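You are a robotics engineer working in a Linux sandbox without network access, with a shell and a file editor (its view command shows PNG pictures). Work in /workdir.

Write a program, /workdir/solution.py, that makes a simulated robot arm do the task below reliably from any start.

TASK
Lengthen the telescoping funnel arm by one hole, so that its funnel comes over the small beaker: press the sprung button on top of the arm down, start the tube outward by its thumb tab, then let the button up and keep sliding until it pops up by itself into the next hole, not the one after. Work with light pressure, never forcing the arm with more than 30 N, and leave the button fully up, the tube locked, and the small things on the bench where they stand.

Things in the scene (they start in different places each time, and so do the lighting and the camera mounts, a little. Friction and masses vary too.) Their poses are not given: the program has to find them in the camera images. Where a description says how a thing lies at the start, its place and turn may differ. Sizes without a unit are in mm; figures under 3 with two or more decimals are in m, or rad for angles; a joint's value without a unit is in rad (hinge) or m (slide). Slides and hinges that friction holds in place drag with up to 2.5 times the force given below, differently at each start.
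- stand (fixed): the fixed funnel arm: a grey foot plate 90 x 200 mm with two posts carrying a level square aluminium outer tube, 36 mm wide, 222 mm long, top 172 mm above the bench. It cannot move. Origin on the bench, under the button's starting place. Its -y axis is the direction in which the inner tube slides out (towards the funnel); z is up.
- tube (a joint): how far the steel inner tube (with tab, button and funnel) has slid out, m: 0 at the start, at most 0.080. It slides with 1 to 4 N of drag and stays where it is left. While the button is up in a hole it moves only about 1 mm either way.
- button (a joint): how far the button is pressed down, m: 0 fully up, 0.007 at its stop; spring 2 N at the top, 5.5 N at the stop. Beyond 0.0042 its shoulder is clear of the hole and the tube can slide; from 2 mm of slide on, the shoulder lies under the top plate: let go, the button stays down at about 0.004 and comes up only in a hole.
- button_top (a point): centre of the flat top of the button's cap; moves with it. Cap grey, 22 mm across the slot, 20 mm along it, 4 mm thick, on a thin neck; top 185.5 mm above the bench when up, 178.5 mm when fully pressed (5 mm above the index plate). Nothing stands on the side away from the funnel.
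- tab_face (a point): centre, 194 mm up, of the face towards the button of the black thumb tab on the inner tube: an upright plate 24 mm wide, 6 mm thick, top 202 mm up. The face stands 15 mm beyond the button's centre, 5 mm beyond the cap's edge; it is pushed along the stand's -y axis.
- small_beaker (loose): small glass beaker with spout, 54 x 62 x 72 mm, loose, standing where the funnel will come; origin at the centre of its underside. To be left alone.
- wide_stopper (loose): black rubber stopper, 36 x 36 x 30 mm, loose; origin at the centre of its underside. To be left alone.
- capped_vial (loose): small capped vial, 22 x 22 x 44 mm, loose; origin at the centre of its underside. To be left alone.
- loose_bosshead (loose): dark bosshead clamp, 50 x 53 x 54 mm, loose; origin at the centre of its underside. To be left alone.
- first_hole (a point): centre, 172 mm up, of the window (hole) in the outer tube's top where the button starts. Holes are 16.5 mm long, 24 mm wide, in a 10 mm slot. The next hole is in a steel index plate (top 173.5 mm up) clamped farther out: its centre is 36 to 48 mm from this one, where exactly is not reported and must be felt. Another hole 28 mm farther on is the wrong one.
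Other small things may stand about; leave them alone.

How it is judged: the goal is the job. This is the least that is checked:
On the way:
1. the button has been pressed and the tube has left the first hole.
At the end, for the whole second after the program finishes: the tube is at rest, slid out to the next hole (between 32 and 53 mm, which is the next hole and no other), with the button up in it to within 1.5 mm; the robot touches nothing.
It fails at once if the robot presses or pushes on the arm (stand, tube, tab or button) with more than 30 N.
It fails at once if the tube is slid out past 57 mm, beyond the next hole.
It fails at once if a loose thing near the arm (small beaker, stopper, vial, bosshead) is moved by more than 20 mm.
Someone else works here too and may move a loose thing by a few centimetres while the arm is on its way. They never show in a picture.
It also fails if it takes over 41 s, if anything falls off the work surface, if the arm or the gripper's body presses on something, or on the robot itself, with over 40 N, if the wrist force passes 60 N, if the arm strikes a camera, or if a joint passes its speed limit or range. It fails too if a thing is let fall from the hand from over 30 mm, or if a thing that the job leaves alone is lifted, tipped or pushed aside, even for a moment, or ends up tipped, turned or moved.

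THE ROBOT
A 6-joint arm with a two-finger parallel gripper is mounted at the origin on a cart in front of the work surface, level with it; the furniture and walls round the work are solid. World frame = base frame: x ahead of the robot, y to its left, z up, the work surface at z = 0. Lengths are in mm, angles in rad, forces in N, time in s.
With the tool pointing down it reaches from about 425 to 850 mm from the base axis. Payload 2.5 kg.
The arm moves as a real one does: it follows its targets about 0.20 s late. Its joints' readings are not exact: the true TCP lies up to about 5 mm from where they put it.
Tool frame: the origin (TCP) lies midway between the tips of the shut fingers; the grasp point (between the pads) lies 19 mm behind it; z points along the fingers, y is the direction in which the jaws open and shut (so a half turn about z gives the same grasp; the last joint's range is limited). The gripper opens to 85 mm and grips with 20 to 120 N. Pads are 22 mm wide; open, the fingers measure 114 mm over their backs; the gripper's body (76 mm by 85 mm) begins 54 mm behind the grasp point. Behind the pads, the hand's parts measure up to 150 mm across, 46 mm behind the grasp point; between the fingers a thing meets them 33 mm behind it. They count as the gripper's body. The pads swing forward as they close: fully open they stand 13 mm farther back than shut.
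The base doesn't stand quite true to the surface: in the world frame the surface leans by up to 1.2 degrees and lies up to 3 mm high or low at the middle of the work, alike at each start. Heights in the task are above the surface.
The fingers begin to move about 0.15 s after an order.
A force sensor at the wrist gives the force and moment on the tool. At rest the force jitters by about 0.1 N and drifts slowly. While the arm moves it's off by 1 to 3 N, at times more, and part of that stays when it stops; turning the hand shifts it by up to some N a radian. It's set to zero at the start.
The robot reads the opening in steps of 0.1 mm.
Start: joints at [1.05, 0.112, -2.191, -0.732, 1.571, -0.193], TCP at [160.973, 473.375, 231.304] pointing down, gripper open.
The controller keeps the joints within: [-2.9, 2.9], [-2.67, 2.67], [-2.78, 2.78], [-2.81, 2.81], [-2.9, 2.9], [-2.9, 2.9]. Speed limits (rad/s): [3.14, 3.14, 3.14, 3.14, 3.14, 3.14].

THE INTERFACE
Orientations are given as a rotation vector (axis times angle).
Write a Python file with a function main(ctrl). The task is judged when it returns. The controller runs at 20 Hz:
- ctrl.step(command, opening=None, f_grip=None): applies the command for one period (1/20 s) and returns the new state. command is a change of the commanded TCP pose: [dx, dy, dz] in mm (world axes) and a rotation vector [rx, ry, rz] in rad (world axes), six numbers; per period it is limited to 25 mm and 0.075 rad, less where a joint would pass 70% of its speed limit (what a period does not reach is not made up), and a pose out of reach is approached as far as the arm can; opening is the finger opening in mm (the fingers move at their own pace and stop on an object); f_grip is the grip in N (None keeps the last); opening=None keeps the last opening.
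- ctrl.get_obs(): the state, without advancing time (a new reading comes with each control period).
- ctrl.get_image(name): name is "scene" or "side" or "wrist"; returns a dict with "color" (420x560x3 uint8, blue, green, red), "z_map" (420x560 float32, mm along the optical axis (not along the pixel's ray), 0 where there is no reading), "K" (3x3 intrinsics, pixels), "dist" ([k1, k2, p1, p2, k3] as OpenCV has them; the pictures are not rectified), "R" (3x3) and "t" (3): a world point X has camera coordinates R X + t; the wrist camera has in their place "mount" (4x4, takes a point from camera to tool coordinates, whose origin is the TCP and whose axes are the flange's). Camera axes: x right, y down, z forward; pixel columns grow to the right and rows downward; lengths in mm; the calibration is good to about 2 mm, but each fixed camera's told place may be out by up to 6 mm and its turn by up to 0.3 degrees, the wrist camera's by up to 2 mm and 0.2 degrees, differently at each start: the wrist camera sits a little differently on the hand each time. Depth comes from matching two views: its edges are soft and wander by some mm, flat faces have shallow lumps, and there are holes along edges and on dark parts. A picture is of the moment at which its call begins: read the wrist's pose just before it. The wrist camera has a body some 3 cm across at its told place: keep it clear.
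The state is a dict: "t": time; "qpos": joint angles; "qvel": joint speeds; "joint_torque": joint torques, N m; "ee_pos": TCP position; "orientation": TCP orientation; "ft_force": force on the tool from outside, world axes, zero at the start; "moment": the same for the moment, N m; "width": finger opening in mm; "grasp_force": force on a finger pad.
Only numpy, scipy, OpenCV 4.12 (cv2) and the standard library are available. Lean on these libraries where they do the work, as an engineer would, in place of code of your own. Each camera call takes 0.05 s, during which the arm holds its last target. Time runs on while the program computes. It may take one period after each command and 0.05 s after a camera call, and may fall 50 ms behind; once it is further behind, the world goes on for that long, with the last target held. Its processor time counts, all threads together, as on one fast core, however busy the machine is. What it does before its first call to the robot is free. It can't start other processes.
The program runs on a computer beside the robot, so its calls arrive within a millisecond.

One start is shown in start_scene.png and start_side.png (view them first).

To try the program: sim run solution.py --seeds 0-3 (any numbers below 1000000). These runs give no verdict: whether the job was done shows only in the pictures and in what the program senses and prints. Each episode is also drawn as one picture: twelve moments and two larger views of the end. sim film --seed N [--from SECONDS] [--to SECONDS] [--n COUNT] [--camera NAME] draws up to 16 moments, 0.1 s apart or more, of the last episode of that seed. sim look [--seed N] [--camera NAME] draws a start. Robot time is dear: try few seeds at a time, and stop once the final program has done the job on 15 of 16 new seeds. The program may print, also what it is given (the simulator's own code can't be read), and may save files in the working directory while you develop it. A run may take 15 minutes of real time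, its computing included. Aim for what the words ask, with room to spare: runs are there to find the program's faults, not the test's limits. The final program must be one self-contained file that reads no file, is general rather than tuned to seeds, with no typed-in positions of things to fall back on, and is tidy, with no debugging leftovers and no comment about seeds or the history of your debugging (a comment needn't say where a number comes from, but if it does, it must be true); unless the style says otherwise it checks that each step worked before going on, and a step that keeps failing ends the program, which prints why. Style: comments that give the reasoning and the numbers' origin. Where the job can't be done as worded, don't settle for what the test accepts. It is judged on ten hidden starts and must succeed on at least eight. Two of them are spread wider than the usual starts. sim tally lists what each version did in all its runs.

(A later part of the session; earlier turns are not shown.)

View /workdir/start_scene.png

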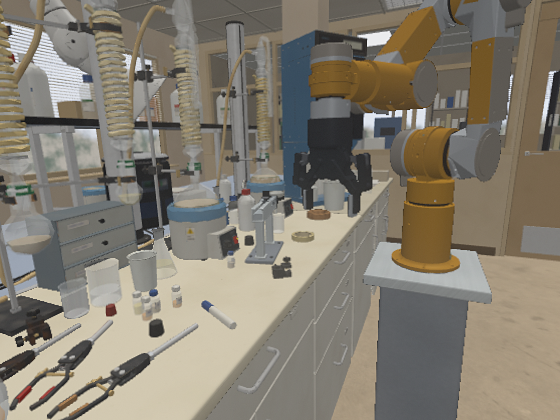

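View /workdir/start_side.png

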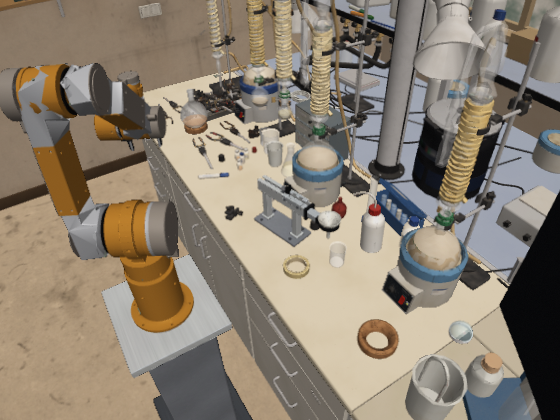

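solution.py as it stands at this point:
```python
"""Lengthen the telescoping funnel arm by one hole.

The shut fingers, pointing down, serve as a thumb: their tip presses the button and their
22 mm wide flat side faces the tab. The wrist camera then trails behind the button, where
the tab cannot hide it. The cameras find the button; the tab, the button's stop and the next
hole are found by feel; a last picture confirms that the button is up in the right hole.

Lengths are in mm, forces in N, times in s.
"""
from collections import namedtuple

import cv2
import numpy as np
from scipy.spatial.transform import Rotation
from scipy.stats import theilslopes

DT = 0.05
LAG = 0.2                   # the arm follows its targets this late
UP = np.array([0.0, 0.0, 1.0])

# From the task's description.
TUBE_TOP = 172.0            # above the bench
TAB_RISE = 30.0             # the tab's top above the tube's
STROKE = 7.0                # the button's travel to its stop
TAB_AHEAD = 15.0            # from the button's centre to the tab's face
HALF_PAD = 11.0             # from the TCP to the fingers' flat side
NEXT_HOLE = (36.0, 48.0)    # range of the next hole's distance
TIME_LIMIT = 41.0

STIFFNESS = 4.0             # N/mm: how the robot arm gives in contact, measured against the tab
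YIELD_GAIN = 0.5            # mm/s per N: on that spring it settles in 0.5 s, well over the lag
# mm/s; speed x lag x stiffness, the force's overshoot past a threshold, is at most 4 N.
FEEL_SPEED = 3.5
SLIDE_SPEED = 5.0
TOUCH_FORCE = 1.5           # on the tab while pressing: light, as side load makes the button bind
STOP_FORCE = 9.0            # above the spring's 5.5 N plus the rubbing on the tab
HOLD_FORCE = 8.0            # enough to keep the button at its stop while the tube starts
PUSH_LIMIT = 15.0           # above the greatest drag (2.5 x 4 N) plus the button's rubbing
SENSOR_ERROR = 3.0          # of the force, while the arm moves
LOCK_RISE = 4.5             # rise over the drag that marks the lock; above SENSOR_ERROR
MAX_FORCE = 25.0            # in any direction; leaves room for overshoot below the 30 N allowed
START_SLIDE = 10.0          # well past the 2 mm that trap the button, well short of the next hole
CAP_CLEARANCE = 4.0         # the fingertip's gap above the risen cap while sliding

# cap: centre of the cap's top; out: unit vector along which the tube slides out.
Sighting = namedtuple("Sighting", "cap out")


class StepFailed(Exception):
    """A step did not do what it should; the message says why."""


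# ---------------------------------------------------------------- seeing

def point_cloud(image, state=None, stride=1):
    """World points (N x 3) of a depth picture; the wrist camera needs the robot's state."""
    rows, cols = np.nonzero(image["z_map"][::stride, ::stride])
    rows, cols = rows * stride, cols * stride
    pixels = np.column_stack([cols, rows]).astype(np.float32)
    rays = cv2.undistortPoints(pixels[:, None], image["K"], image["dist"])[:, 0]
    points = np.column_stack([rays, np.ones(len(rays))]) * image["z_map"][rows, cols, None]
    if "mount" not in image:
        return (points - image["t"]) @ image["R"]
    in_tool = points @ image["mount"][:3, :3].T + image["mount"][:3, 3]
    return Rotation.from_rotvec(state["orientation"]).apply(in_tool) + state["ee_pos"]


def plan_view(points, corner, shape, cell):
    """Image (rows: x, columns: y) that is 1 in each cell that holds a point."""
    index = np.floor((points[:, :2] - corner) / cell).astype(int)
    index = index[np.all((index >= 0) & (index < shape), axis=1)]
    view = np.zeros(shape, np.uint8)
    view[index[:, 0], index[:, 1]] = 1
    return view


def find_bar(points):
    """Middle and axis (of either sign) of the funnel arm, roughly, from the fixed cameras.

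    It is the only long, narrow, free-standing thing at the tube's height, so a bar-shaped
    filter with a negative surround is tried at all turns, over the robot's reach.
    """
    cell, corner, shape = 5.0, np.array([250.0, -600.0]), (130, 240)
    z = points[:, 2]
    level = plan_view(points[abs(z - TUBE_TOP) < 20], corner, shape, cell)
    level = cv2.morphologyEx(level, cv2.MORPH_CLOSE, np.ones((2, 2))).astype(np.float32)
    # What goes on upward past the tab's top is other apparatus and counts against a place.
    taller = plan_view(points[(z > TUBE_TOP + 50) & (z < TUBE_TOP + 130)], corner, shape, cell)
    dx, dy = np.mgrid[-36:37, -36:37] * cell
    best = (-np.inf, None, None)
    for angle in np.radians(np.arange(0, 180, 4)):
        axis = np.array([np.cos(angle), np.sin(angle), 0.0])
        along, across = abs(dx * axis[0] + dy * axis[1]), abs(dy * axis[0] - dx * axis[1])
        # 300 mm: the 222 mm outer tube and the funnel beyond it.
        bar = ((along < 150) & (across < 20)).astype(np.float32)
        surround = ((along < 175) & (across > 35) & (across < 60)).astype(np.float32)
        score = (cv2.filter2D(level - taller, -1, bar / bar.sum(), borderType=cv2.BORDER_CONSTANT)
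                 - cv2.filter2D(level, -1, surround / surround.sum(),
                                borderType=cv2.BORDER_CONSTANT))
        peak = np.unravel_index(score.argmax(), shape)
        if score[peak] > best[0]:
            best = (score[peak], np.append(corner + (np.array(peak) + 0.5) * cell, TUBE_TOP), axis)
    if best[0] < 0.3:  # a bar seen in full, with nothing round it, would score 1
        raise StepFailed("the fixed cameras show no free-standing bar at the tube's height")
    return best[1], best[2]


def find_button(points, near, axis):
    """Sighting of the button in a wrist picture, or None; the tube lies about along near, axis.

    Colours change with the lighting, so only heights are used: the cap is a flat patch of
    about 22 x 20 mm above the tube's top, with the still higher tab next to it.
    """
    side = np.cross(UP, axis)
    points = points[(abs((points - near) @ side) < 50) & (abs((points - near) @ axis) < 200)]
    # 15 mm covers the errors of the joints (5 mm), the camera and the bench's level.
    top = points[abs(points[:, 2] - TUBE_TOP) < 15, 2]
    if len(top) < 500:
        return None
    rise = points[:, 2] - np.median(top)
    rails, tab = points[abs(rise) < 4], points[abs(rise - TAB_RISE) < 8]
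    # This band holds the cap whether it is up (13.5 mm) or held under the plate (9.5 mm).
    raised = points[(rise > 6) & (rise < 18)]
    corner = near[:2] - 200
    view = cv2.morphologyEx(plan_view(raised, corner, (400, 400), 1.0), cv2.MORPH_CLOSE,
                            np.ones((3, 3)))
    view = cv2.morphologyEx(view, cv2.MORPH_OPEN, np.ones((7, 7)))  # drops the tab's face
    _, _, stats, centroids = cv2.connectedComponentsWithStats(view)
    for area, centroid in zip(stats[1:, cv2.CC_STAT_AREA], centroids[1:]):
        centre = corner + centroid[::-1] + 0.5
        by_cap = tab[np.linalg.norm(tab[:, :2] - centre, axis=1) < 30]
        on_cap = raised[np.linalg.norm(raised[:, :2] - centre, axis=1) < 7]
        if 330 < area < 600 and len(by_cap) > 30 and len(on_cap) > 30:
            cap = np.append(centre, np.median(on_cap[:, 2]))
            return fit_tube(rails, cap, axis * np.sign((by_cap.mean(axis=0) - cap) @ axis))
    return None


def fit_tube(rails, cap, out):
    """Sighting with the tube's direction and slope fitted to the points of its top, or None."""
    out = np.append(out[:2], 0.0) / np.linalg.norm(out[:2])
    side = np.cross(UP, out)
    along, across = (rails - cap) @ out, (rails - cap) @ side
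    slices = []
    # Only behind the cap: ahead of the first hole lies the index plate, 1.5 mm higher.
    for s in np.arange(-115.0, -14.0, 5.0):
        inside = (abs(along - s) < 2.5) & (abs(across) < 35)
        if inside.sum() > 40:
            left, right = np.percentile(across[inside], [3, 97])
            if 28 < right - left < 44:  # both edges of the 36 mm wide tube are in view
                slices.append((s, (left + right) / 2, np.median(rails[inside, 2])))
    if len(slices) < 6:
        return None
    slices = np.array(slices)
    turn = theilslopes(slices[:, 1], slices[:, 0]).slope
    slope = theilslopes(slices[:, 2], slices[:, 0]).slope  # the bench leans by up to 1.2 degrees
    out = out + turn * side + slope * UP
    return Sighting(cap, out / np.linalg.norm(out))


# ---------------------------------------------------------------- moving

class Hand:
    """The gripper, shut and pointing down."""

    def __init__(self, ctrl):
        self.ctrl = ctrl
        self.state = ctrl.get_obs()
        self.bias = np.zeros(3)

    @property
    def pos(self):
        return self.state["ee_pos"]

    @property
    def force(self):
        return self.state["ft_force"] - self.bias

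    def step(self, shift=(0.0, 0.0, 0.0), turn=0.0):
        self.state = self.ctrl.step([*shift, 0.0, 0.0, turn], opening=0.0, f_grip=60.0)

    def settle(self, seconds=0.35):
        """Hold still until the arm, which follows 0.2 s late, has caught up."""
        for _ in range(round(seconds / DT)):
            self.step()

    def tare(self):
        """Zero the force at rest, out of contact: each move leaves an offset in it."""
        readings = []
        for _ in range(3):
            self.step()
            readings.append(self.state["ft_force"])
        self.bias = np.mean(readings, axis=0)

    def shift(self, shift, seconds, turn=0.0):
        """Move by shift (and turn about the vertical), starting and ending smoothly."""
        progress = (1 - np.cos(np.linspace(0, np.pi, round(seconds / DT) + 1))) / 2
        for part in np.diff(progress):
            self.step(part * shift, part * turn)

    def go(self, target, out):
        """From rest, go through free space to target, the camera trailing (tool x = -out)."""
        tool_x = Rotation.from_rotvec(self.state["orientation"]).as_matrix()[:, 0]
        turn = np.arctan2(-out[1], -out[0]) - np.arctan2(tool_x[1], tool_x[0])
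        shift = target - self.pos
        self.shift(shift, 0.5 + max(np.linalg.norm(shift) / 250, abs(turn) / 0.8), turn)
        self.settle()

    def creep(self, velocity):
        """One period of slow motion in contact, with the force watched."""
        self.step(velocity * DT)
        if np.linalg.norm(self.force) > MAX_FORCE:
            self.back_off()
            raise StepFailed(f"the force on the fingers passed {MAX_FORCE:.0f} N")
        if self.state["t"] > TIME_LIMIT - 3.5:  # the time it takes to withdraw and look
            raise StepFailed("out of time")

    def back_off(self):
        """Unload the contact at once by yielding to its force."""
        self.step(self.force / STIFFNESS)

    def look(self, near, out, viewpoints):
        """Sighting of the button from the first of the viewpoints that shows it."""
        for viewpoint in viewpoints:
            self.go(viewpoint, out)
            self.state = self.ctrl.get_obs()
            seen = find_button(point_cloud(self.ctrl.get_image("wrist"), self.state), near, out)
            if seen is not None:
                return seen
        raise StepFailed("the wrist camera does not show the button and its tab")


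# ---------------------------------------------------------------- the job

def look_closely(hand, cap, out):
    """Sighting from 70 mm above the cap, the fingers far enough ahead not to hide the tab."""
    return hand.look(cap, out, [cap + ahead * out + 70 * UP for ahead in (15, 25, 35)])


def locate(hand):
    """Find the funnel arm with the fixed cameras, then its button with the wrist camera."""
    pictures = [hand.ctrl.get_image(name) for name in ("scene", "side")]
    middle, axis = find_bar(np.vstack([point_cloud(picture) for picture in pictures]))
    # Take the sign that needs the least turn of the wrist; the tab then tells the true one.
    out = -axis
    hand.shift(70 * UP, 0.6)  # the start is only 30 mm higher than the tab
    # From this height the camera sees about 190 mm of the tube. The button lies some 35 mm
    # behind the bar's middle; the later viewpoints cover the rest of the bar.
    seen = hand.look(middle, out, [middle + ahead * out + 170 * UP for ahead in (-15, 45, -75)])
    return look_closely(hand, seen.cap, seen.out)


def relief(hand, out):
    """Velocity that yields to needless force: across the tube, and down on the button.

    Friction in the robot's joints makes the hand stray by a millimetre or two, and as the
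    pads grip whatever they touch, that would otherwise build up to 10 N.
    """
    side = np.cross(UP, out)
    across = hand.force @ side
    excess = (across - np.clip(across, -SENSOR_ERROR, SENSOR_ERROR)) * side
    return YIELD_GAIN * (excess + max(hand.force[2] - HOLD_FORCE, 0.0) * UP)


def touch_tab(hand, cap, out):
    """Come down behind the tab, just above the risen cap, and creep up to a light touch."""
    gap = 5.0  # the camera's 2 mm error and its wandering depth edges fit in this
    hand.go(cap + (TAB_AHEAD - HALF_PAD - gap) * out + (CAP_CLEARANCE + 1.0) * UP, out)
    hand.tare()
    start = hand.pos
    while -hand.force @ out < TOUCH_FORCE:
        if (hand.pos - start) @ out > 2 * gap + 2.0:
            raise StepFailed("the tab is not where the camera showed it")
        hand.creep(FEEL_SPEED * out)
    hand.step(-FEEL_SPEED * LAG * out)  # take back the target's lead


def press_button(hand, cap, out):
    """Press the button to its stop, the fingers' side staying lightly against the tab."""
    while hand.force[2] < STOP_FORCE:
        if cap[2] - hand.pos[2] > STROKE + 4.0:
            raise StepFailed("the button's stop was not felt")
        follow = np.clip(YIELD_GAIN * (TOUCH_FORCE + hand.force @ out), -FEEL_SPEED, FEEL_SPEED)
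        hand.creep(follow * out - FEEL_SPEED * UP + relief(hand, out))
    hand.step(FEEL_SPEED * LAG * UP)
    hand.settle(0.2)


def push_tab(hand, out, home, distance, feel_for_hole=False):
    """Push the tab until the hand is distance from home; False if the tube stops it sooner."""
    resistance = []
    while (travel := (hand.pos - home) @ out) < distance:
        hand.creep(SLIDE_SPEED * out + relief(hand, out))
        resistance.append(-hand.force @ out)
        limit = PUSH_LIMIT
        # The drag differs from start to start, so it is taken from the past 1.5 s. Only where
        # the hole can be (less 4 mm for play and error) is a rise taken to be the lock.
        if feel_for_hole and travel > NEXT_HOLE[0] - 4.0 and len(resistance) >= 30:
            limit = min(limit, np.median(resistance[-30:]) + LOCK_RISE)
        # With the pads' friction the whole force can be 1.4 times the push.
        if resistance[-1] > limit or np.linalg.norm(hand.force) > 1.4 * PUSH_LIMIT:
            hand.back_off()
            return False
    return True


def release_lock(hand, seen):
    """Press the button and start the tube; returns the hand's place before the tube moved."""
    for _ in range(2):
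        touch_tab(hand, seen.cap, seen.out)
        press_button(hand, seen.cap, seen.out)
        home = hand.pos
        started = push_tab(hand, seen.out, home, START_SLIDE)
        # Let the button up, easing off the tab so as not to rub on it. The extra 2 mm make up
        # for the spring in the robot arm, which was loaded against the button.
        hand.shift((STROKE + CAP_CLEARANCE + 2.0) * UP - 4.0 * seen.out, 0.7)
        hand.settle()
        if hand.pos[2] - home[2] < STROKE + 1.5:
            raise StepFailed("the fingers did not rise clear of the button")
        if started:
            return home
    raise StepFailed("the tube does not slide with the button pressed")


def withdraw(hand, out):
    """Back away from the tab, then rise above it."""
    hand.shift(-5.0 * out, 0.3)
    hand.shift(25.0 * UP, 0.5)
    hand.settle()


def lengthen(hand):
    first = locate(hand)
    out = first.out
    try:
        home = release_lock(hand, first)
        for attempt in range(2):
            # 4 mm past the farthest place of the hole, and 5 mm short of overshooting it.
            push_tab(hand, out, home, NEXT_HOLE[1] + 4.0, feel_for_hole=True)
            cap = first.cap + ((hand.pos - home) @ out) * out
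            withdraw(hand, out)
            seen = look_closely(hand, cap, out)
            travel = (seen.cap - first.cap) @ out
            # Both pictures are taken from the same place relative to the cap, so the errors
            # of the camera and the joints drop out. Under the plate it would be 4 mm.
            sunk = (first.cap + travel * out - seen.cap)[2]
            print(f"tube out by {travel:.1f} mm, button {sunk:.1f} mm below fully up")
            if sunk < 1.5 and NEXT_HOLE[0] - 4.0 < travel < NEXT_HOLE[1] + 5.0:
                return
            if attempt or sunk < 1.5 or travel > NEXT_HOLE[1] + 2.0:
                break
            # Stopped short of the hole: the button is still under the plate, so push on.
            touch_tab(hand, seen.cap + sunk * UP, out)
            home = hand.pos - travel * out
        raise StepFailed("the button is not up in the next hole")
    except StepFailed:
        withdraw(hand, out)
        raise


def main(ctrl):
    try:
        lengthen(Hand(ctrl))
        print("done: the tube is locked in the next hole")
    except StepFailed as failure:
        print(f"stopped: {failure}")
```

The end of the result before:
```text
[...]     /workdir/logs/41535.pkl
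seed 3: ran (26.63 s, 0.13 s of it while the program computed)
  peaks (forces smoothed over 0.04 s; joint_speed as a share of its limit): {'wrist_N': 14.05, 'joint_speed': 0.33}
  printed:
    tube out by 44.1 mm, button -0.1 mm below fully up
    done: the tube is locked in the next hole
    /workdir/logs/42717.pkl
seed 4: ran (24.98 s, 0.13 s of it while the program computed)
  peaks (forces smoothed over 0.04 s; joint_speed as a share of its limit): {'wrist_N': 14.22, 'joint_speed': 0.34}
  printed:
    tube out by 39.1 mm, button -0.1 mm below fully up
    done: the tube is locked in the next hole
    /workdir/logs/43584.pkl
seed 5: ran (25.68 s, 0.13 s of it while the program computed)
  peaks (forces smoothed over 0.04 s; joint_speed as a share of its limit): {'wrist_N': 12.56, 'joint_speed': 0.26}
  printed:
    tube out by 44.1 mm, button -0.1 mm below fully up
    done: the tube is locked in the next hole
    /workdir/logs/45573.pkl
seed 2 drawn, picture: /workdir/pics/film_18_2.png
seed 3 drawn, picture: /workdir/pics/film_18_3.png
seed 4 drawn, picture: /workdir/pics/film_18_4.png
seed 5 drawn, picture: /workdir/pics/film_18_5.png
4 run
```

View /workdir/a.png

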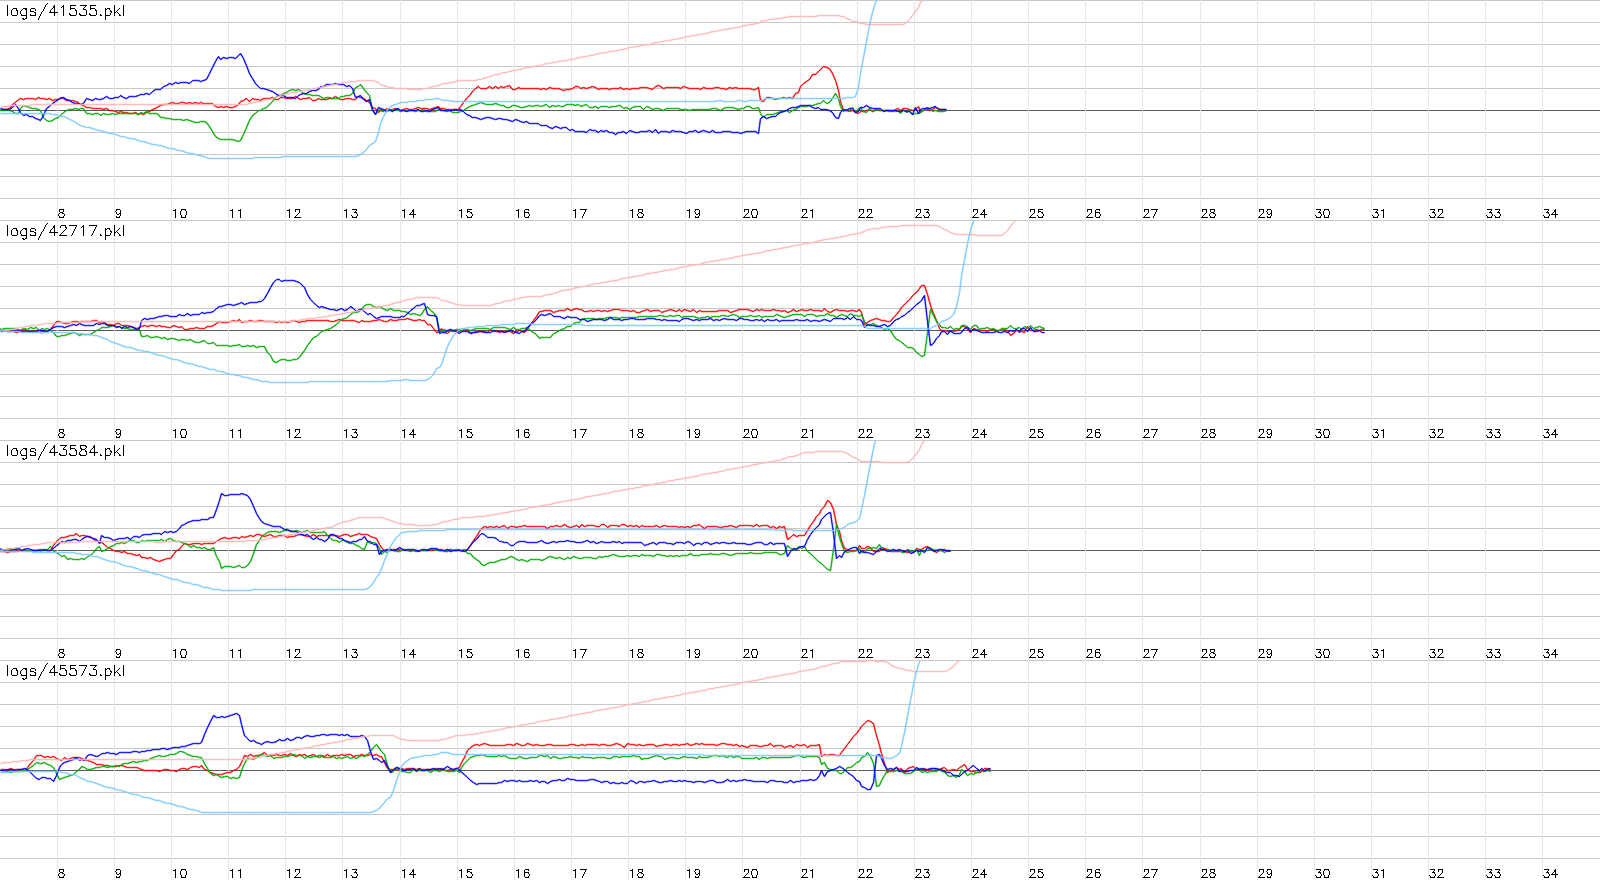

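```bash
cd /workdir; python3 - <<'E'
import solution as S, glob,pickle,numpy as np
src=open('solution.py').read().replace("return best[1], best[2]","return best").replace("best[0] < 0.3","False");G={};exec(src,G)
rng=np.random.default_rng(0)
for f in sorted(glob.glob('logs/*.pkl')):
    log,ims=pickle.load(open(f,'rb'));P=np.vstack([S.point_cloud(i[2]) for i in ims[:2]])
    sc,m,a=G['find_bar'](P);mine=(abs((P-m)@a)<185)&(abs((P-m)@np.cross(S.UP,a))<50)&(P[:,2]<215)
    print(f,round(sc,2),'without stand',round(G['find_bar'](P[~mine])[0],2))
    for k in range(5):
        m2=np.array([rng.uniform(390,540),rng.uniform(-160,220),172]);an=rng.uniform(-.7,.7)
        R=S.Rotation.from_rotvec([0,0,an+np.pi/2-np.arctan2(a[1],a[0])]);Q=P.copy();Q[mine]=R.apply(P[mine]-m)+m2
        s2,m3,a3=G['find_bar'](Q);print('   ',m2[:2].round(),round(an,2),'score',round(s2,2),'err',(m3-m2)[:2].round(),round(np.degrees(np.arccos(min(1,abs(a3@R.apply(a))))),1))
E
# fault 1: first press stops early; fault 2: first slide stops short
python3 - <<'E'
s=open('solution.py').read()
open('f1.py','w').write(s.replace("    while hand.force[2] < STOP_FORCE:","    N.append(1)\n    while hand.force[2] < STOP_FORCE and (len(N)>1 or hand.pos[2]>cap[2]-2):")+"\nN=[]\n")
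open('f2.py','w').write(s.replace("NEXT_HOLE[1] + 4.0, feel","NEXT_HOLE[1] + 4.0 if attempt else 33, feel"))
E
sim run f1.py --seeds 3-3; sim run f2.py --seeds 3-3
```

```text
logs/41535.pkl 0.86 without stand 0.45
    [486. -57.] -0.64 score 0.87 err [-3. -0.] 2.8
    [392. 149.] 0.58 score 0.87 err [ 5. -2.] 0.9
    [481. 117.] 0.06 score 0.88 err [ 2. 10.] 2.5
    [530. 150.] -0.7 score 0.79 err [7. 7.] 2.1
    [ 519. -147.] 0.32 score 0.88 err [ 4. -0.] 3.6
logs/42717.pkl 0.84 without stand 0.41
    [416. 168.] 0.06 score 0.86 err [ 1. -1.] 2.7
    [435.   1.] -0.66 score 0.86 err [-2.  2.] 0.2
    [409.  95.] 0.21 score 0.87 err [ 4. -2.] 2.2
    [482. -14.] 0.7 score 0.85 err [10. -3.] 2.1
    [537. 101.] 0.21 score 0.87 err [ 5. -3.] 1.9
logs/43584.pkl 0.79 without stand 0.46
    [493. -12.] -0.51 score 0.78 err [-6. -5.] 0.7
    [498.  40.] -0.27 score 0.75 err [ -6. -12.] 1.2
    [463. 178.] 0.61 score 0.79 err [-5.  9.] 0.8
    [444.  57.] -0.25 score 0.77 err [-1.  5.] 0.3
    [479. -32.] -0.15 score 0.8 err [-2. -1.] 1.3
logs/45573.pkl 0.85 without stand 0.41
    [524. -74.] 0.17 score 0.85 err [ 4. -9.] 0.1
    [403. 156.] 0.4 score 0.82 err [ 5. -4.] 3.0
    [426. 173.] -0.62 score 0.82 err [-3. -1.] 1.4
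    [ 440. -103.] -0.07 score 0.84 err [ 2. -5.] 2.0
    [509. -72.] -0.63 score 0.84 err [-7. -5.] 1.9
seed 3: ran (34.42 s, 0.12 s of it while the program computed)
  peaks (forces smoothed over 0.04 s; joint_speed as a share of its limit): {'wrist_N': 20.11, 'joint_speed': 0.33}
  printed:
    tube out by 43.7 mm, button -0.0 mm below fully up
    done: the tube is locked in the next hole
seed 3 drawn, picture: /workdir/pics/film_19_3.png
1 run
seed 3: ran (32.27 s, 0.12 s of it while the program computed)
  peaks (forces smoothed over 0.04 s; joint_speed as a share of its limit): {'wrist_N': 13.63, 'joint_speed': 0.33}
  printed:
    tube out by 31.8 mm, button 3.9 mm below fully up
    tube out by 44.6 mm, button 0.0 mm below fully up
    done: the tube is locked in the next hole
seed 3 drawn, picture: /workdir/pics/film_20_3.png
1 run
```

```bash
cd /workdir; python3 - <<'E'
s=open('solution.py').read()
s=s.replace("    if best[0] < 0.3:  # a bar seen in full, with nothing round it, would score 1","    if best[0] < 0.55:  # the funnel arm scores about 0.8, the other apparatus about 0.45")
s=s.replace('''            print(f"tube out by {travel:.1f} mm, button {sunk:.1f} mm below fully up")
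''','''            print(f"tube out by {travel:.1f} mm, button {sunk:.1f} mm below fully up")
            # The hole's range, widened by the tube's 1 mm of play and the camera's error.
''')
s=s.replace("NEXT_HOLE[0] - 4.0 < travel < NEXT_HOLE[1] + 5.0","NEXT_HOLE[0] - 4.0 < travel < NEXT_HOLE[1] + 4.0")
s=s.replace("and 5 mm short of overshooting it.","and 5 mm short of the 57 mm allowed.")
open('solution.py','w').write(s)
E
cat solution.py; sim run solution.py --seeds 100-107 | grep -v drawn
```

```text
"""Lengthen the telescoping funnel arm by one hole.

The shut fingers, pointing down, serve as a thumb: their tip presses the button and their
22 mm wide flat side faces the tab. The wrist camera then trails behind the button, where
the tab cannot hide it. The cameras find the button; the tab, the button's stop and the next
hole are found by feel; a last picture confirms that the button is up in the right hole.

Lengths are in mm, forces in N, times in s.
"""
from collections import namedtuple

import cv2
import numpy as np
from scipy.spatial.transform import Rotation
from scipy.stats import theilslopes

DT = 0.05
LAG = 0.2                   # the arm follows its targets this late
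UP = np.array([0.0, 0.0, 1.0])

# From the task's description.
TUBE_TOP = 172.0            # above the bench
TAB_RISE = 30.0             # the tab's top above the tube's
STROKE = 7.0                # the button's travel to its stop
TAB_AHEAD = 15.0            # from the button's centre to the tab's face
HALF_PAD = 11.0             # from the TCP to the fingers' flat side
NEXT_HOLE = (36.0, 48.0)    # range of the next hole's distance
TIME_LIMIT = 41.0

STIFFNESS = 4.0             # N/mm: how the robot arm gives in contact, measured against the tab
YIELD_GAIN = 0.5            # mm/s per N: on that spring it settles in 0.5 s, well over the lag
# mm/s; speed x lag x stiffness, the force's overshoot past a threshold, is at most 4 N.
FEEL_SPEED = 3.5
SLIDE_SPEED = 5.0
TOUCH_FORCE = 1.5           # on the tab while pressing: light, as side load makes the button bind
STOP_FORCE = 9.0            # above the spring's 5.5 N plus the rubbing on the tab
HOLD_FORCE = 8.0            # enough to keep the button at its stop while the tube starts
PUSH_LIMIT = 15.0           # above the greatest drag (2.5 x 4 N) plus the button's rubbing
SENSOR_ERROR = 3.0          # of the force, while the arm moves
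LOCK_RISE = 4.5             # rise over the drag that marks the lock; above SENSOR_ERROR
MAX_FORCE = 25.0            # in any direction; leaves room for overshoot below the 30 N allowed
START_SLIDE = 10.0          # well past the 2 mm that trap the button, well short of the next hole
CAP_CLEARANCE = 4.0         # the fingertip's gap above the risen cap while sliding

# cap: centre of the cap's top; out: unit vector along which the tube slides out.
Sighting = namedtuple("Sighting", "cap out")


class StepFailed(Exception):
    """A step did not do what it should; the message says why."""


# ---------------------------------------------------------------- seeing

def point_cloud(image, state=None, stride=1):
    """World points (N x 3) of a depth picture; the wrist camera needs the robot's state."""
    rows, cols = np.nonzero(image["z_map"][::stride, ::stride])
    rows, cols = rows * stride, cols * stride
    pixels = np.column_stack([cols, rows]).astype(np.float32)
    rays = cv2.undistortPoints(pixels[:, None], image["K"], image["dist"])[:, 0]
    points = np.column_stack([rays, np.ones(len(rays))]) * image["z_map"][rows, cols, None]
    if "mount" not in image:
        return (points - image["t"]) @ image["R"]
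    in_tool = points @ image["mount"][:3, :3].T + image["mount"][:3, 3]
    return Rotation.from_rotvec(state["orientation"]).apply(in_tool) + state["ee_pos"]


def plan_view(points, corner, shape, cell):
    """Image (rows: x, columns: y) that is 1 in each cell that holds a point."""
    index = np.floor((points[:, :2] - corner) / cell).astype(int)
    index = index[np.all((index >= 0) & (index < shape), axis=1)]
    view = np.zeros(shape, np.uint8)
    view[index[:, 0], index[:, 1]] = 1
    return view


def find_bar(points):
    """Middle and axis (of either sign) of the funnel arm, roughly, from the fixed cameras.

    It is the only long, narrow, free-standing thing at the tube's height, so a bar-shaped
    filter with a negative surround is tried at all turns, over the robot's reach.
    """
    cell, corner, shape = 5.0, np.array([250.0, -600.0]), (130, 240)
    z = points[:, 2]
    level = plan_view(points[abs(z - TUBE_TOP) < 20], corner, shape, cell)
    level = cv2.morphologyEx(level, cv2.MORPH_CLOSE, np.ones((2, 2))).astype(np.float32)
    # What goes on upward past the tab's top is other apparatus and counts against a place.
    taller = plan_view(points[(z > TUBE_TOP + 50) & (z < TUBE_TOP + 130)], corner, shape, cell)
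    dx, dy = np.mgrid[-36:37, -36:37] * cell
    best = (-np.inf, None, None)
    for angle in np.radians(np.arange(0, 180, 4)):
        axis = np.array([np.cos(angle), np.sin(angle), 0.0])
        along, across = abs(dx * axis[0] + dy * axis[1]), abs(dy * axis[0] - dx * axis[1])
        # 300 mm: the 222 mm outer tube and the funnel beyond it.
        bar = ((along < 150) & (across < 20)).astype(np.float32)
        surround = ((along < 175) & (across > 35) & (across < 60)).astype(np.float32)
        score = (cv2.filter2D(level - taller, -1, bar / bar.sum(), borderType=cv2.BORDER_CONSTANT)
                 - cv2.filter2D(level, -1, surround / surround.sum(),
                                borderType=cv2.BORDER_CONSTANT))
        peak = np.unravel_index(score.argmax(), shape)
        if score[peak] > best[0]:
            best = (score[peak], np.append(corner + (np.array(peak) + 0.5) * cell, TUBE_TOP), axis)
    if best[0] < 0.55:  # the funnel arm scores about 0.8, the other apparatus about 0.45
        raise StepFailed("the fixed cameras show no free-standing bar at the tube's height")
    return best[1], best[2]


def find_button(points, near, axis):
    """Sighting of the button in a wrist picture, or None; the tube lies about along near, axis.

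    Colours change with the lighting, so only heights are used: the cap is a flat patch of
    about 22 x 20 mm above the tube's top, with the still higher tab next to it.
    """
    side = np.cross(UP, axis)
    points = points[(abs((points - near) @ side) < 50) & (abs((points - near) @ axis) < 200)]
    # 15 mm covers the errors of the joints (5 mm), the camera and the bench's level.
    top = points[abs(points[:, 2] - TUBE_TOP) < 15, 2]
    if len(top) < 500:
        return None
    rise = points[:, 2] - np.median(top)
    rails, tab = points[abs(rise) < 4], points[abs(rise - TAB_RISE) < 8]
    # This band holds the cap whether it is up (13.5 mm) or held under the plate (9.5 mm).
    raised = points[(rise > 6) & (rise < 18)]
    corner = near[:2] - 200
    view = cv2.morphologyEx(plan_view(raised, corner, (400, 400), 1.0), cv2.MORPH_CLOSE,
                            np.ones((3, 3)))
    view = cv2.morphologyEx(view, cv2.MORPH_OPEN, np.ones((7, 7)))  # drops the tab's face
    _, _, stats, centroids = cv2.connectedComponentsWithStats(view)
    for area, centroid in zip(stats[1:, cv2.CC_STAT_AREA], centroids[1:]):
        centre = corner + centroid[::-1] + 0.5
        by_cap = tab[np.linalg.norm(tab[:, :2] - centre, axis=1) < 30]
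        on_cap = raised[np.linalg.norm(raised[:, :2] - centre, axis=1) < 7]
        if 330 < area < 600 and len(by_cap) > 30 and len(on_cap) > 30:
            cap = np.append(centre, np.median(on_cap[:, 2]))
            return fit_tube(rails, cap, axis * np.sign((by_cap.mean(axis=0) - cap) @ axis))
    return None


def fit_tube(rails, cap, out):
    """Sighting with the tube's direction and slope fitted to the points of its top, or None."""
    out = np.append(out[:2], 0.0) / np.linalg.norm(out[:2])
    side = np.cross(UP, out)
    along, across = (rails - cap) @ out, (rails - cap) @ side
    slices = []
    # Only behind the cap: ahead of the first hole lies the index plate, 1.5 mm higher.
    for s in np.arange(-115.0, -14.0, 5.0):
        inside = (abs(along - s) < 2.5) & (abs(across) < 35)
        if inside.sum() > 40:
            left, right = np.percentile(across[inside], [3, 97])
            if 28 < right - left < 44:  # both edges of the 36 mm wide tube are in view
                slices.append((s, (left + right) / 2, np.median(rails[inside, 2])))
    if len(slices) < 6:
        return None
    slices = np.array(slices)
    turn = theilslopes(slices[:, 1], slices[:, 0]).slope
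    slope = theilslopes(slices[:, 2], slices[:, 0]).slope  # the bench leans by up to 1.2 degrees
    out = out + turn * side + slope * UP
    return Sighting(cap, out / np.linalg.norm(out))


# ---------------------------------------------------------------- moving

class Hand:
    """The gripper, shut and pointing down."""

    def __init__(self, ctrl):
        self.ctrl = ctrl
        self.state = ctrl.get_obs()
        self.bias = np.zeros(3)

    @property
    def pos(self):
        return self.state["ee_pos"]

    @property
    def force(self):
        return self.state["ft_force"] - self.bias

    def step(self, shift=(0.0, 0.0, 0.0), turn=0.0):
        self.state = self.ctrl.step([*shift, 0.0, 0.0, turn], opening=0.0, f_grip=60.0)

    def settle(self, seconds=0.35):
        """Hold still until the arm, which follows 0.2 s late, has caught up."""
        for _ in range(round(seconds / DT)):
            self.step()

    def tare(self):
        """Zero the force at rest, out of contact: each move leaves an offset in it."""
        readings = []
        for _ in range(3):
            self.step()
            readings.append(self.state["ft_force"])
        self.bias = np.mean(readings, axis=0)

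    def shift(self, shift, seconds, turn=0.0):
        """Move by shift (and turn about the vertical), starting and ending smoothly."""
        progress = (1 - np.cos(np.linspace(0, np.pi, round(seconds / DT) + 1))) / 2
        for part in np.diff(progress):
            self.step(part * shift, part * turn)

    def go(self, target, out):
        """From rest, go through free space to target, the camera trailing (tool x = -out)."""
        tool_x = Rotation.from_rotvec(self.state["orientation"]).as_matrix()[:, 0]
        turn = np.arctan2(-out[1], -out[0]) - np.arctan2(tool_x[1], tool_x[0])
        shift = target - self.pos
        self.shift(shift, 0.5 + max(np.linalg.norm(shift) / 250, abs(turn) / 0.8), turn)
        self.settle()

    def creep(self, velocity):
        """One period of slow motion in contact, with the force watched."""
        self.step(velocity * DT)
        if np.linalg.norm(self.force) > MAX_FORCE:
            self.back_off()
            raise StepFailed(f"the force on the fingers passed {MAX_FORCE:.0f} N")
        if self.state["t"] > TIME_LIMIT - 3.5:  # the time it takes to withdraw and look
            raise StepFailed("out of time")

    def back_off(self):
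        """Unload the contact at once by yielding to its force."""
        self.step(self.force / STIFFNESS)

    def look(self, near, out, viewpoints):
        """Sighting of the button from the first of the viewpoints that shows it."""
        for viewpoint in viewpoints:
            self.go(viewpoint, out)
            self.state = self.ctrl.get_obs()
            seen = find_button(point_cloud(self.ctrl.get_image("wrist"), self.state), near, out)
            if seen is not None:
                return seen
        raise StepFailed("the wrist camera does not show the button and its tab")


# ---------------------------------------------------------------- the job

def look_closely(hand, cap, out):
    """Sighting from 70 mm above the cap, the fingers far enough ahead not to hide the tab."""
    return hand.look(cap, out, [cap + ahead * out + 70 * UP for ahead in (15, 25, 35)])


def locate(hand):
    """Find the funnel arm with the fixed cameras, then its button with the wrist camera."""
    pictures = [hand.ctrl.get_image(name) for name in ("scene", "side")]
    middle, axis = find_bar(np.vstack([point_cloud(picture) for picture in pictures]))
    # Take the sign that needs the least turn of the wrist; the tab then tells the true one.
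    out = -axis
    hand.shift(70 * UP, 0.6)  # the start is only 30 mm higher than the tab
    # From this height the camera sees about 190 mm of the tube. The button lies some 35 mm
    # behind the bar's middle; the later viewpoints cover the rest of the bar.
    seen = hand.look(middle, out, [middle + ahead * out + 170 * UP for ahead in (-15, 45, -75)])
    return look_closely(hand, seen.cap, seen.out)


def relief(hand, out):
    """Velocity that yields to needless force: across the tube, and down on the button.

    Friction in the robot's joints makes the hand stray by a millimetre or two, and as the
    pads grip whatever they touch, that would otherwise build up to 10 N.
    """
    side = np.cross(UP, out)
    across = hand.force @ side
    excess = (across - np.clip(across, -SENSOR_ERROR, SENSOR_ERROR)) * side
    return YIELD_GAIN * (excess + max(hand.force[2] - HOLD_FORCE, 0.0) * UP)


def touch_tab(hand, cap, out):
    """Come down behind the tab, just above the risen cap, and creep up to a light touch."""
    gap = 5.0  # the camera's 2 mm error and its wandering depth edges fit in this
    hand.go(cap + (TAB_AHEAD - HALF_PAD - gap) * out + (CAP_CLEARANCE + 1.0) * UP, out)
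    hand.tare()
    start = hand.pos
    while -hand.force @ out < TOUCH_FORCE:
        if (hand.pos - start) @ out > 2 * gap + 2.0:
            raise StepFailed("the tab is not where the camera showed it")
        hand.creep(FEEL_SPEED * out)
    hand.step(-FEEL_SPEED * LAG * out)  # take back the target's lead


def press_button(hand, cap, out):
    """Press the button to its stop, the fingers' side staying lightly against the tab."""
    while hand.force[2] < STOP_FORCE:
        if cap[2] - hand.pos[2] > STROKE + 4.0:
            raise StepFailed("the button's stop was not felt")
        follow = np.clip(YIELD_GAIN * (TOUCH_FORCE + hand.force @ out), -FEEL_SPEED, FEEL_SPEED)
        hand.creep(follow * out - FEEL_SPEED * UP + relief(hand, out))
    hand.step(FEEL_SPEED * LAG * UP)
    hand.settle(0.2)


def push_tab(hand, out, home, distance, feel_for_hole=False):
    """Push the tab until the hand is distance from home; False if the tube stops it sooner."""
    resistance = []
    while (travel := (hand.pos - home) @ out) < distance:
        hand.creep(SLIDE_SPEED * out + relief(hand, out))
        resistance.append(-hand.force @ out)
        limit = PUSH_LIMIT
        # The drag differs from start to start, so it is taken from the past 1.5 s. Only where
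        # the hole can be (less 4 mm for play and error) is a rise taken to be the lock.
        if feel_for_hole and travel > NEXT_HOLE[0] - 4.0 and len(resistance) >= 30:
            limit = min(limit, np.median(resistance[-30:]) + LOCK_RISE)
        # With the pads' friction the whole force can be 1.4 times the push.
        if resistance[-1] > limit or np.linalg.norm(hand.force) > 1.4 * PUSH_LIMIT:
            hand.back_off()
            return False
    return True


def release_lock(hand, seen):
    """Press the button and start the tube; returns the hand's place before the tube moved."""
    for _ in range(2):
        touch_tab(hand, seen.cap, seen.out)
        press_button(hand, seen.cap, seen.out)
        home = hand.pos
        started = push_tab(hand, seen.out, home, START_SLIDE)
        # Let the button up, easing off the tab so as not to rub on it. The extra 2 mm make up
        # for the spring in the robot arm, which was loaded against the button.
        hand.shift((STROKE + CAP_CLEARANCE + 2.0) * UP - 4.0 * seen.out, 0.7)
        hand.settle()
        if hand.pos[2] - home[2] < STROKE + 1.5:
            raise StepFailed("the fingers did not rise clear of the button")
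        if started:
            return home
    raise StepFailed("the tube does not slide with the button pressed")


def withdraw(hand, out):
    """Back away from the tab, then rise above it."""
    hand.shift(-5.0 * out, 0.3)
    hand.shift(25.0 * UP, 0.5)
    hand.settle()


def lengthen(hand):
    first = locate(hand)
    out = first.out
    try:
        home = release_lock(hand, first)
        for attempt in range(2):
            # 4 mm past the farthest place of the hole, and 5 mm short of the 57 mm allowed.
            push_tab(hand, out, home, NEXT_HOLE[1] + 4.0, feel_for_hole=True)
            cap = first.cap + ((hand.pos - home) @ out) * out
            withdraw(hand, out)
            seen = look_closely(hand, cap, out)
            travel = (seen.cap - first.cap) @ out
            # Both pictures are taken from the same place relative to the cap, so the errors
            # of the camera and the joints drop out. Under the plate it would be 4 mm.
            sunk = (first.cap + travel * out - seen.cap)[2]
            print(f"tube out by {travel:.1f} mm, button {sunk:.1f} mm below fully up")
            # The hole's range, widened by the tube's 1 mm of play and the camera's error.
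            if sunk < 1.5 and NEXT_HOLE[0] - 4.0 < travel < NEXT_HOLE[1] + 4.0:
                return
            if attempt or sunk < 1.5 or travel > NEXT_HOLE[1] + 2.0:
                break
            # Stopped short of the hole: the button is still under the plate, so push on.
            touch_tab(hand, seen.cap + sunk * UP, out)
            home = hand.pos - travel * out
        raise StepFailed("the button is not up in the next hole")
    except StepFailed:
        withdraw(hand, out)
        raise


def main(ctrl):
    try:
        lengthen(Hand(ctrl))
        print("done: the tube is locked in the next hole")
    except StepFailed as failure:
        print(f"stopped: {failure}")
seed 100: ran (24.58 s, 0.08 s of it while the program computed)
  peaks (forces smoothed over 0.04 s; joint_speed as a share of its limit): {'wrist_N': 14.27, 'joint_speed': 0.32}
  printed:
    tube out by 36.0 mm, button -0.1 mm below fully up
    done: the tube is locked in the next hole
seed 101: ran (25.07 s, 0.12 s of it while the program computed)
  peaks (forces smoothed over 0.04 s; joint_speed as a share of its limit): {'wrist_N': 13.37, 'joint_speed': 0.3}
  printed:
    tube out by 38.4 mm, button 0.1 mm below fully up
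    done: the tube is locked in the next hole
seed 102: ran (26.0 s, 0.15 s of it while the program computed)
  peaks (forces smoothed over 0.04 s; joint_speed as a share of its limit): {'wrist_N': 12.89, 'joint_speed': 0.28}
  printed:
    tube out by 43.7 mm, button -0.0 mm below fully up
    done: the tube is locked in the next hole
seed 103: ran (26.55 s, 0.15 s of it while the program computed)
  peaks (forces smoothed over 0.04 s; joint_speed as a share of its limit): {'wrist_N': 14.86, 'joint_speed': 0.36}
  printed:
    tube out by 46.0 mm, button -0.1 mm below fully up
    done: the tube is locked in the next hole
seed 104: ran (25.69 s, 0.14 s of it while the program computed)
  peaks (forces smoothed over 0.04 s; joint_speed as a share of its limit): {'wrist_N': 15.45, 'joint_speed': 0.31}
  printed:
    tube out by 43.4 mm, button -0.1 mm below fully up
    done: the tube is locked in the next hole
seed 105: ran (26.51 s, 0.11 s of it while the program computed)
  peaks (forces smoothed over 0.04 s; joint_speed as a share of its limit): {'wrist_N': 14.9, 'joint_speed': 0.33}
  printed:
    tube out by 46.7 mm, button -0.1 mm below fully up
    done: the tube is locked in the next hole
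seed 106: ran (27.12 s, 0.17 s of it while the program computed)
  peaks (forces smoothed over 0.04 s; joint_speed as a share of its limit): {'wrist_N': 15.15, 'joint_speed': 0.31}
  printed:
    tube out by 47.1 mm, button -0.1 mm below fully up
    done: the tube is locked in the next hole
seed 107: ran (26.25 s, 0.1 s of it while the program computed)
  peaks (forces smoothed over 0.04 s; joint_speed as a share of its limit): {'wrist_N': 14.57, 'joint_speed': 0.4}
  printed:
    tube out by 48.5 mm, button -0.2 mm below fully up
    done: the tube is locked in the next hole
8 run
```

```bash
cd /workdir; cp solution.py prev.py; python3 - <<'E'
s=open('solution.py').read()
s=s.replace("state=None, stride=1","state=None").replace('''["z_map"][::stride, ::stride])
    rows, cols = rows * stride, cols * stride
''','''["z_map"])
''')
open('solution.py','w').write(s)
import solution,prev,pickle,glob,numpy as np
print(all(np.array_equal(solution.point_cloud(im,o),prev.point_cloud(im,o)) for f in glob.glob('logs/*') for n,o,im in pickle.load(open(f,'rb'))[1]))
E
diff prev.py solution.py; sim run solution.py --seeds 108-115; sim tally
```

```text
True
55c55
< def point_cloud(image, state=None, stride=1):
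---
> def point_cloud(image, state=None):
57,58c57
<     rows, cols = np.nonzero(image["z_map"][::stride, ::stride])
<     rows, cols = rows * stride, cols * stride
---
>     rows, cols = np.nonzero(image["z_map"])
seed 108: ran (26.38 s, 0.13 s of it while the program computed)
  peaks (forces smoothed over 0.04 s; joint_speed as a share of its limit): {'wrist_N': 12.33, 'joint_speed': 0.3}
  printed:
    tube out by 46.5 mm, button -0.1 mm below fully up
    done: the tube is locked in the next hole
seed 109: ran (26.71 s, 0.11 s of it while the program computed)
  peaks (forces smoothed over 0.04 s; joint_speed as a share of its limit): {'wrist_N': 15.03, 'joint_speed': 0.34}
  printed:
    tube out by 46.2 mm, button -0.1 mm below fully up
    done: the tube is locked in the next hole
seed 110: ran (25.78 s, 0.13 s of it while the program computed)
  peaks (forces smoothed over 0.04 s; joint_speed as a share of its limit): {'wrist_N': 14.81, 'joint_speed': 0.29}
  printed:
    tube out by 39.1 mm, button -0.1 mm below fully up
    done: the tube is locked in the next hole
seed 111: ran (27.22 s, 0.17 s of it while the program computed)
  peaks (forces smoothed over 0.04 s; joint_speed as a share of its limit): {'wrist_N': 14.5, 'joint_speed': 0.31}
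  printed:
    tube out by 48.9 mm, button -0.1 mm below fully up
    done: the tube is locked in the next hole
seed 112: ran (25.58 s, 0.13 s of it while the program computed)
  peaks (forces smoothed over 0.04 s; joint_speed as a share of its limit): {'wrist_N': 13.72, 'joint_speed': 0.23}
  printed:
    tube out by 43.0 mm, button -0.1 mm below fully up
    done: the tube is locked in the next hole
seed 113: ran (25.42 s, 0.12 s of it while the program computed)
  peaks (forces smoothed over 0.04 s; joint_speed as a share of its limit): {'wrist_N': 14.05, 'joint_speed': 0.35}
  printed:
    tube out by 36.9 mm, button -0.0 mm below fully up
    done: the tube is locked in the next hole
seed 114: ran (25.19 s, 0.14 s of it while the program computed)
  peaks (forces smoothed over 0.04 s; joint_speed as a share of its limit): {'wrist_N': 15.85, 'joint_speed': 0.32}
  printed:
    tube out by 40.5 mm, button -0.2 mm below fully up
    done: the tube is locked in the next hole
seed 115: ran (26.26 s, 0.16 s of it while the program computed)
  peaks (forces smoothed over 0.04 s; joint_speed as a share of its limit): {'wrist_N': 12.0, 'joint_speed': 0.3}
  printed:
    tube out by 47.1 mm, button -0.3 mm below fully up
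    done: the tube is locked in the next hole
seed 108 drawn, picture: /workdir/pics/film_36_108.png
seed 109 drawn, picture: /workdir/pics/film_36_109.png
seed 110 drawn, picture: /workdir/pics/film_36_110.png
seed 111 drawn, picture: /workdir/pics/film_36_111.png
seed 112 drawn, picture: /workdir/pics/film_36_112.png
seed 113 drawn, picture: /workdir/pics/film_36_113.png
seed 114 drawn, picture: /workdir/pics/film_36_114.png
seed 115 drawn, picture: /workdir/pics/film_36_115.png
8 run
version 1, cap0.py: 6 runs, on seeds 0-5; peak wrist force 0 N, highest fall 0 mm, largest shift of a thing to be left alone 0 mm
version 2, cap1.py: 3 runs, on seeds 0-2; peak wrist force 1 N, highest fall 0 mm, largest shift of a thing to be left alone 0 mm
version 3, dbg.py: 2 runs, on seeds 0-1; peak wrist force 20 N, highest fall 0 mm, largest shift of a thing to be left alone 0 mm
version 4, dbg.py: 3 runs, on seeds 0-2; peak wrist force 20 N, highest fall 0 mm, largest shift of a thing to be left alone 0 mm
version 5, dbg.py: 4 runs, on seeds 2-5; peak wrist force 14 N, highest fall 0 mm, largest shift of a thing to be left alone 0 mm
version 6, f1.py: 1 runs, on seeds 3; peak wrist force 20 N, highest fall 0 mm, largest shift of a thing to be left alone 0 mm
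version 7, f2.py: 1 runs, on seeds 3; peak wrist force 14 N, highest fall 0 mm, largest shift of a thing to be left alone 0 mm
version 8, solution.py: 8 runs, on seeds 100-107; peak wrist force 15 N, highest fall 0 mm, largest shift of a thing to be left alone 0 mm
version 9, solution.py as it stands: 8 runs, on seeds 108-115; peak wrist force 16 N, highest fall 0 mm, largest shift of a thing to be left alone 0 mm
```

```bash
cd /workdir; python3 - <<'E'
import cv2,glob,numpy as np
r=[]
for s in range(100,116):
    im=cv2.imread(glob.glob(f'pics/film_*_{s}.png')[0]);r.append(np.hstack([im[740:1000,240:400],cv2.resize(im[830:990,850:990],(228,260))]))
cv2.imwrite('a.png',np.vstack([np.hstack(r[i:i+4]) for i in range(0,16,4)]))
E
rm -f f1.py f2.py prev.py dbg.py cap0.py cap1.py d0_*.pkl d1_*.pkl
```

View /workdir/a.png

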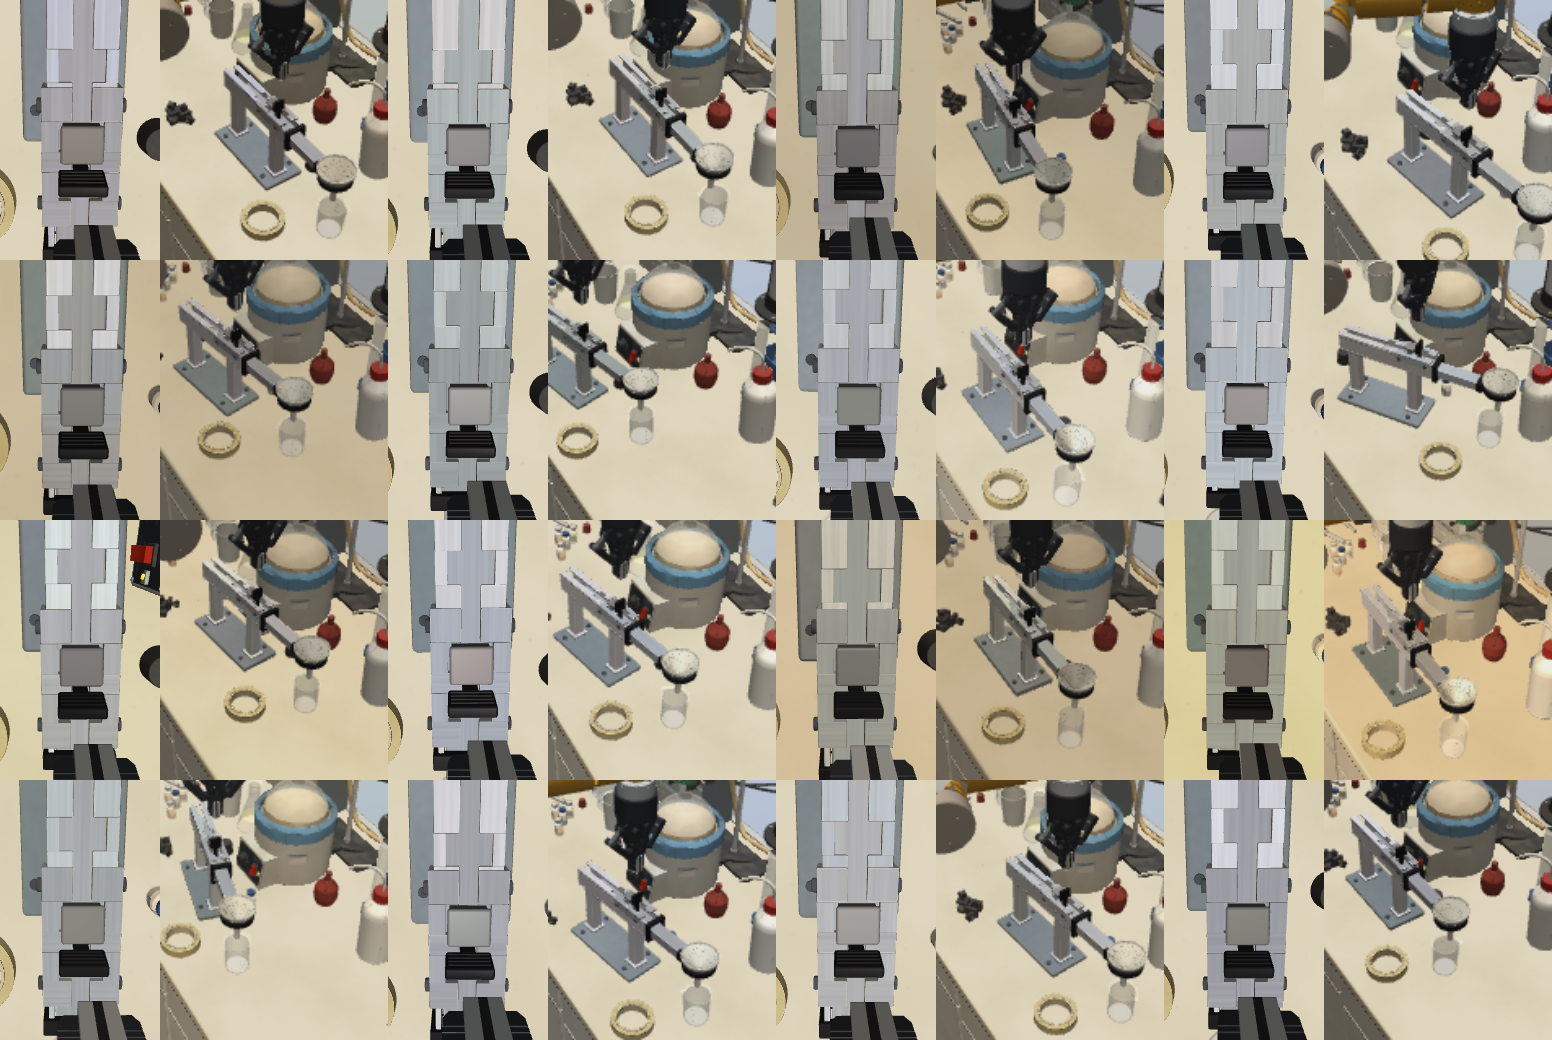

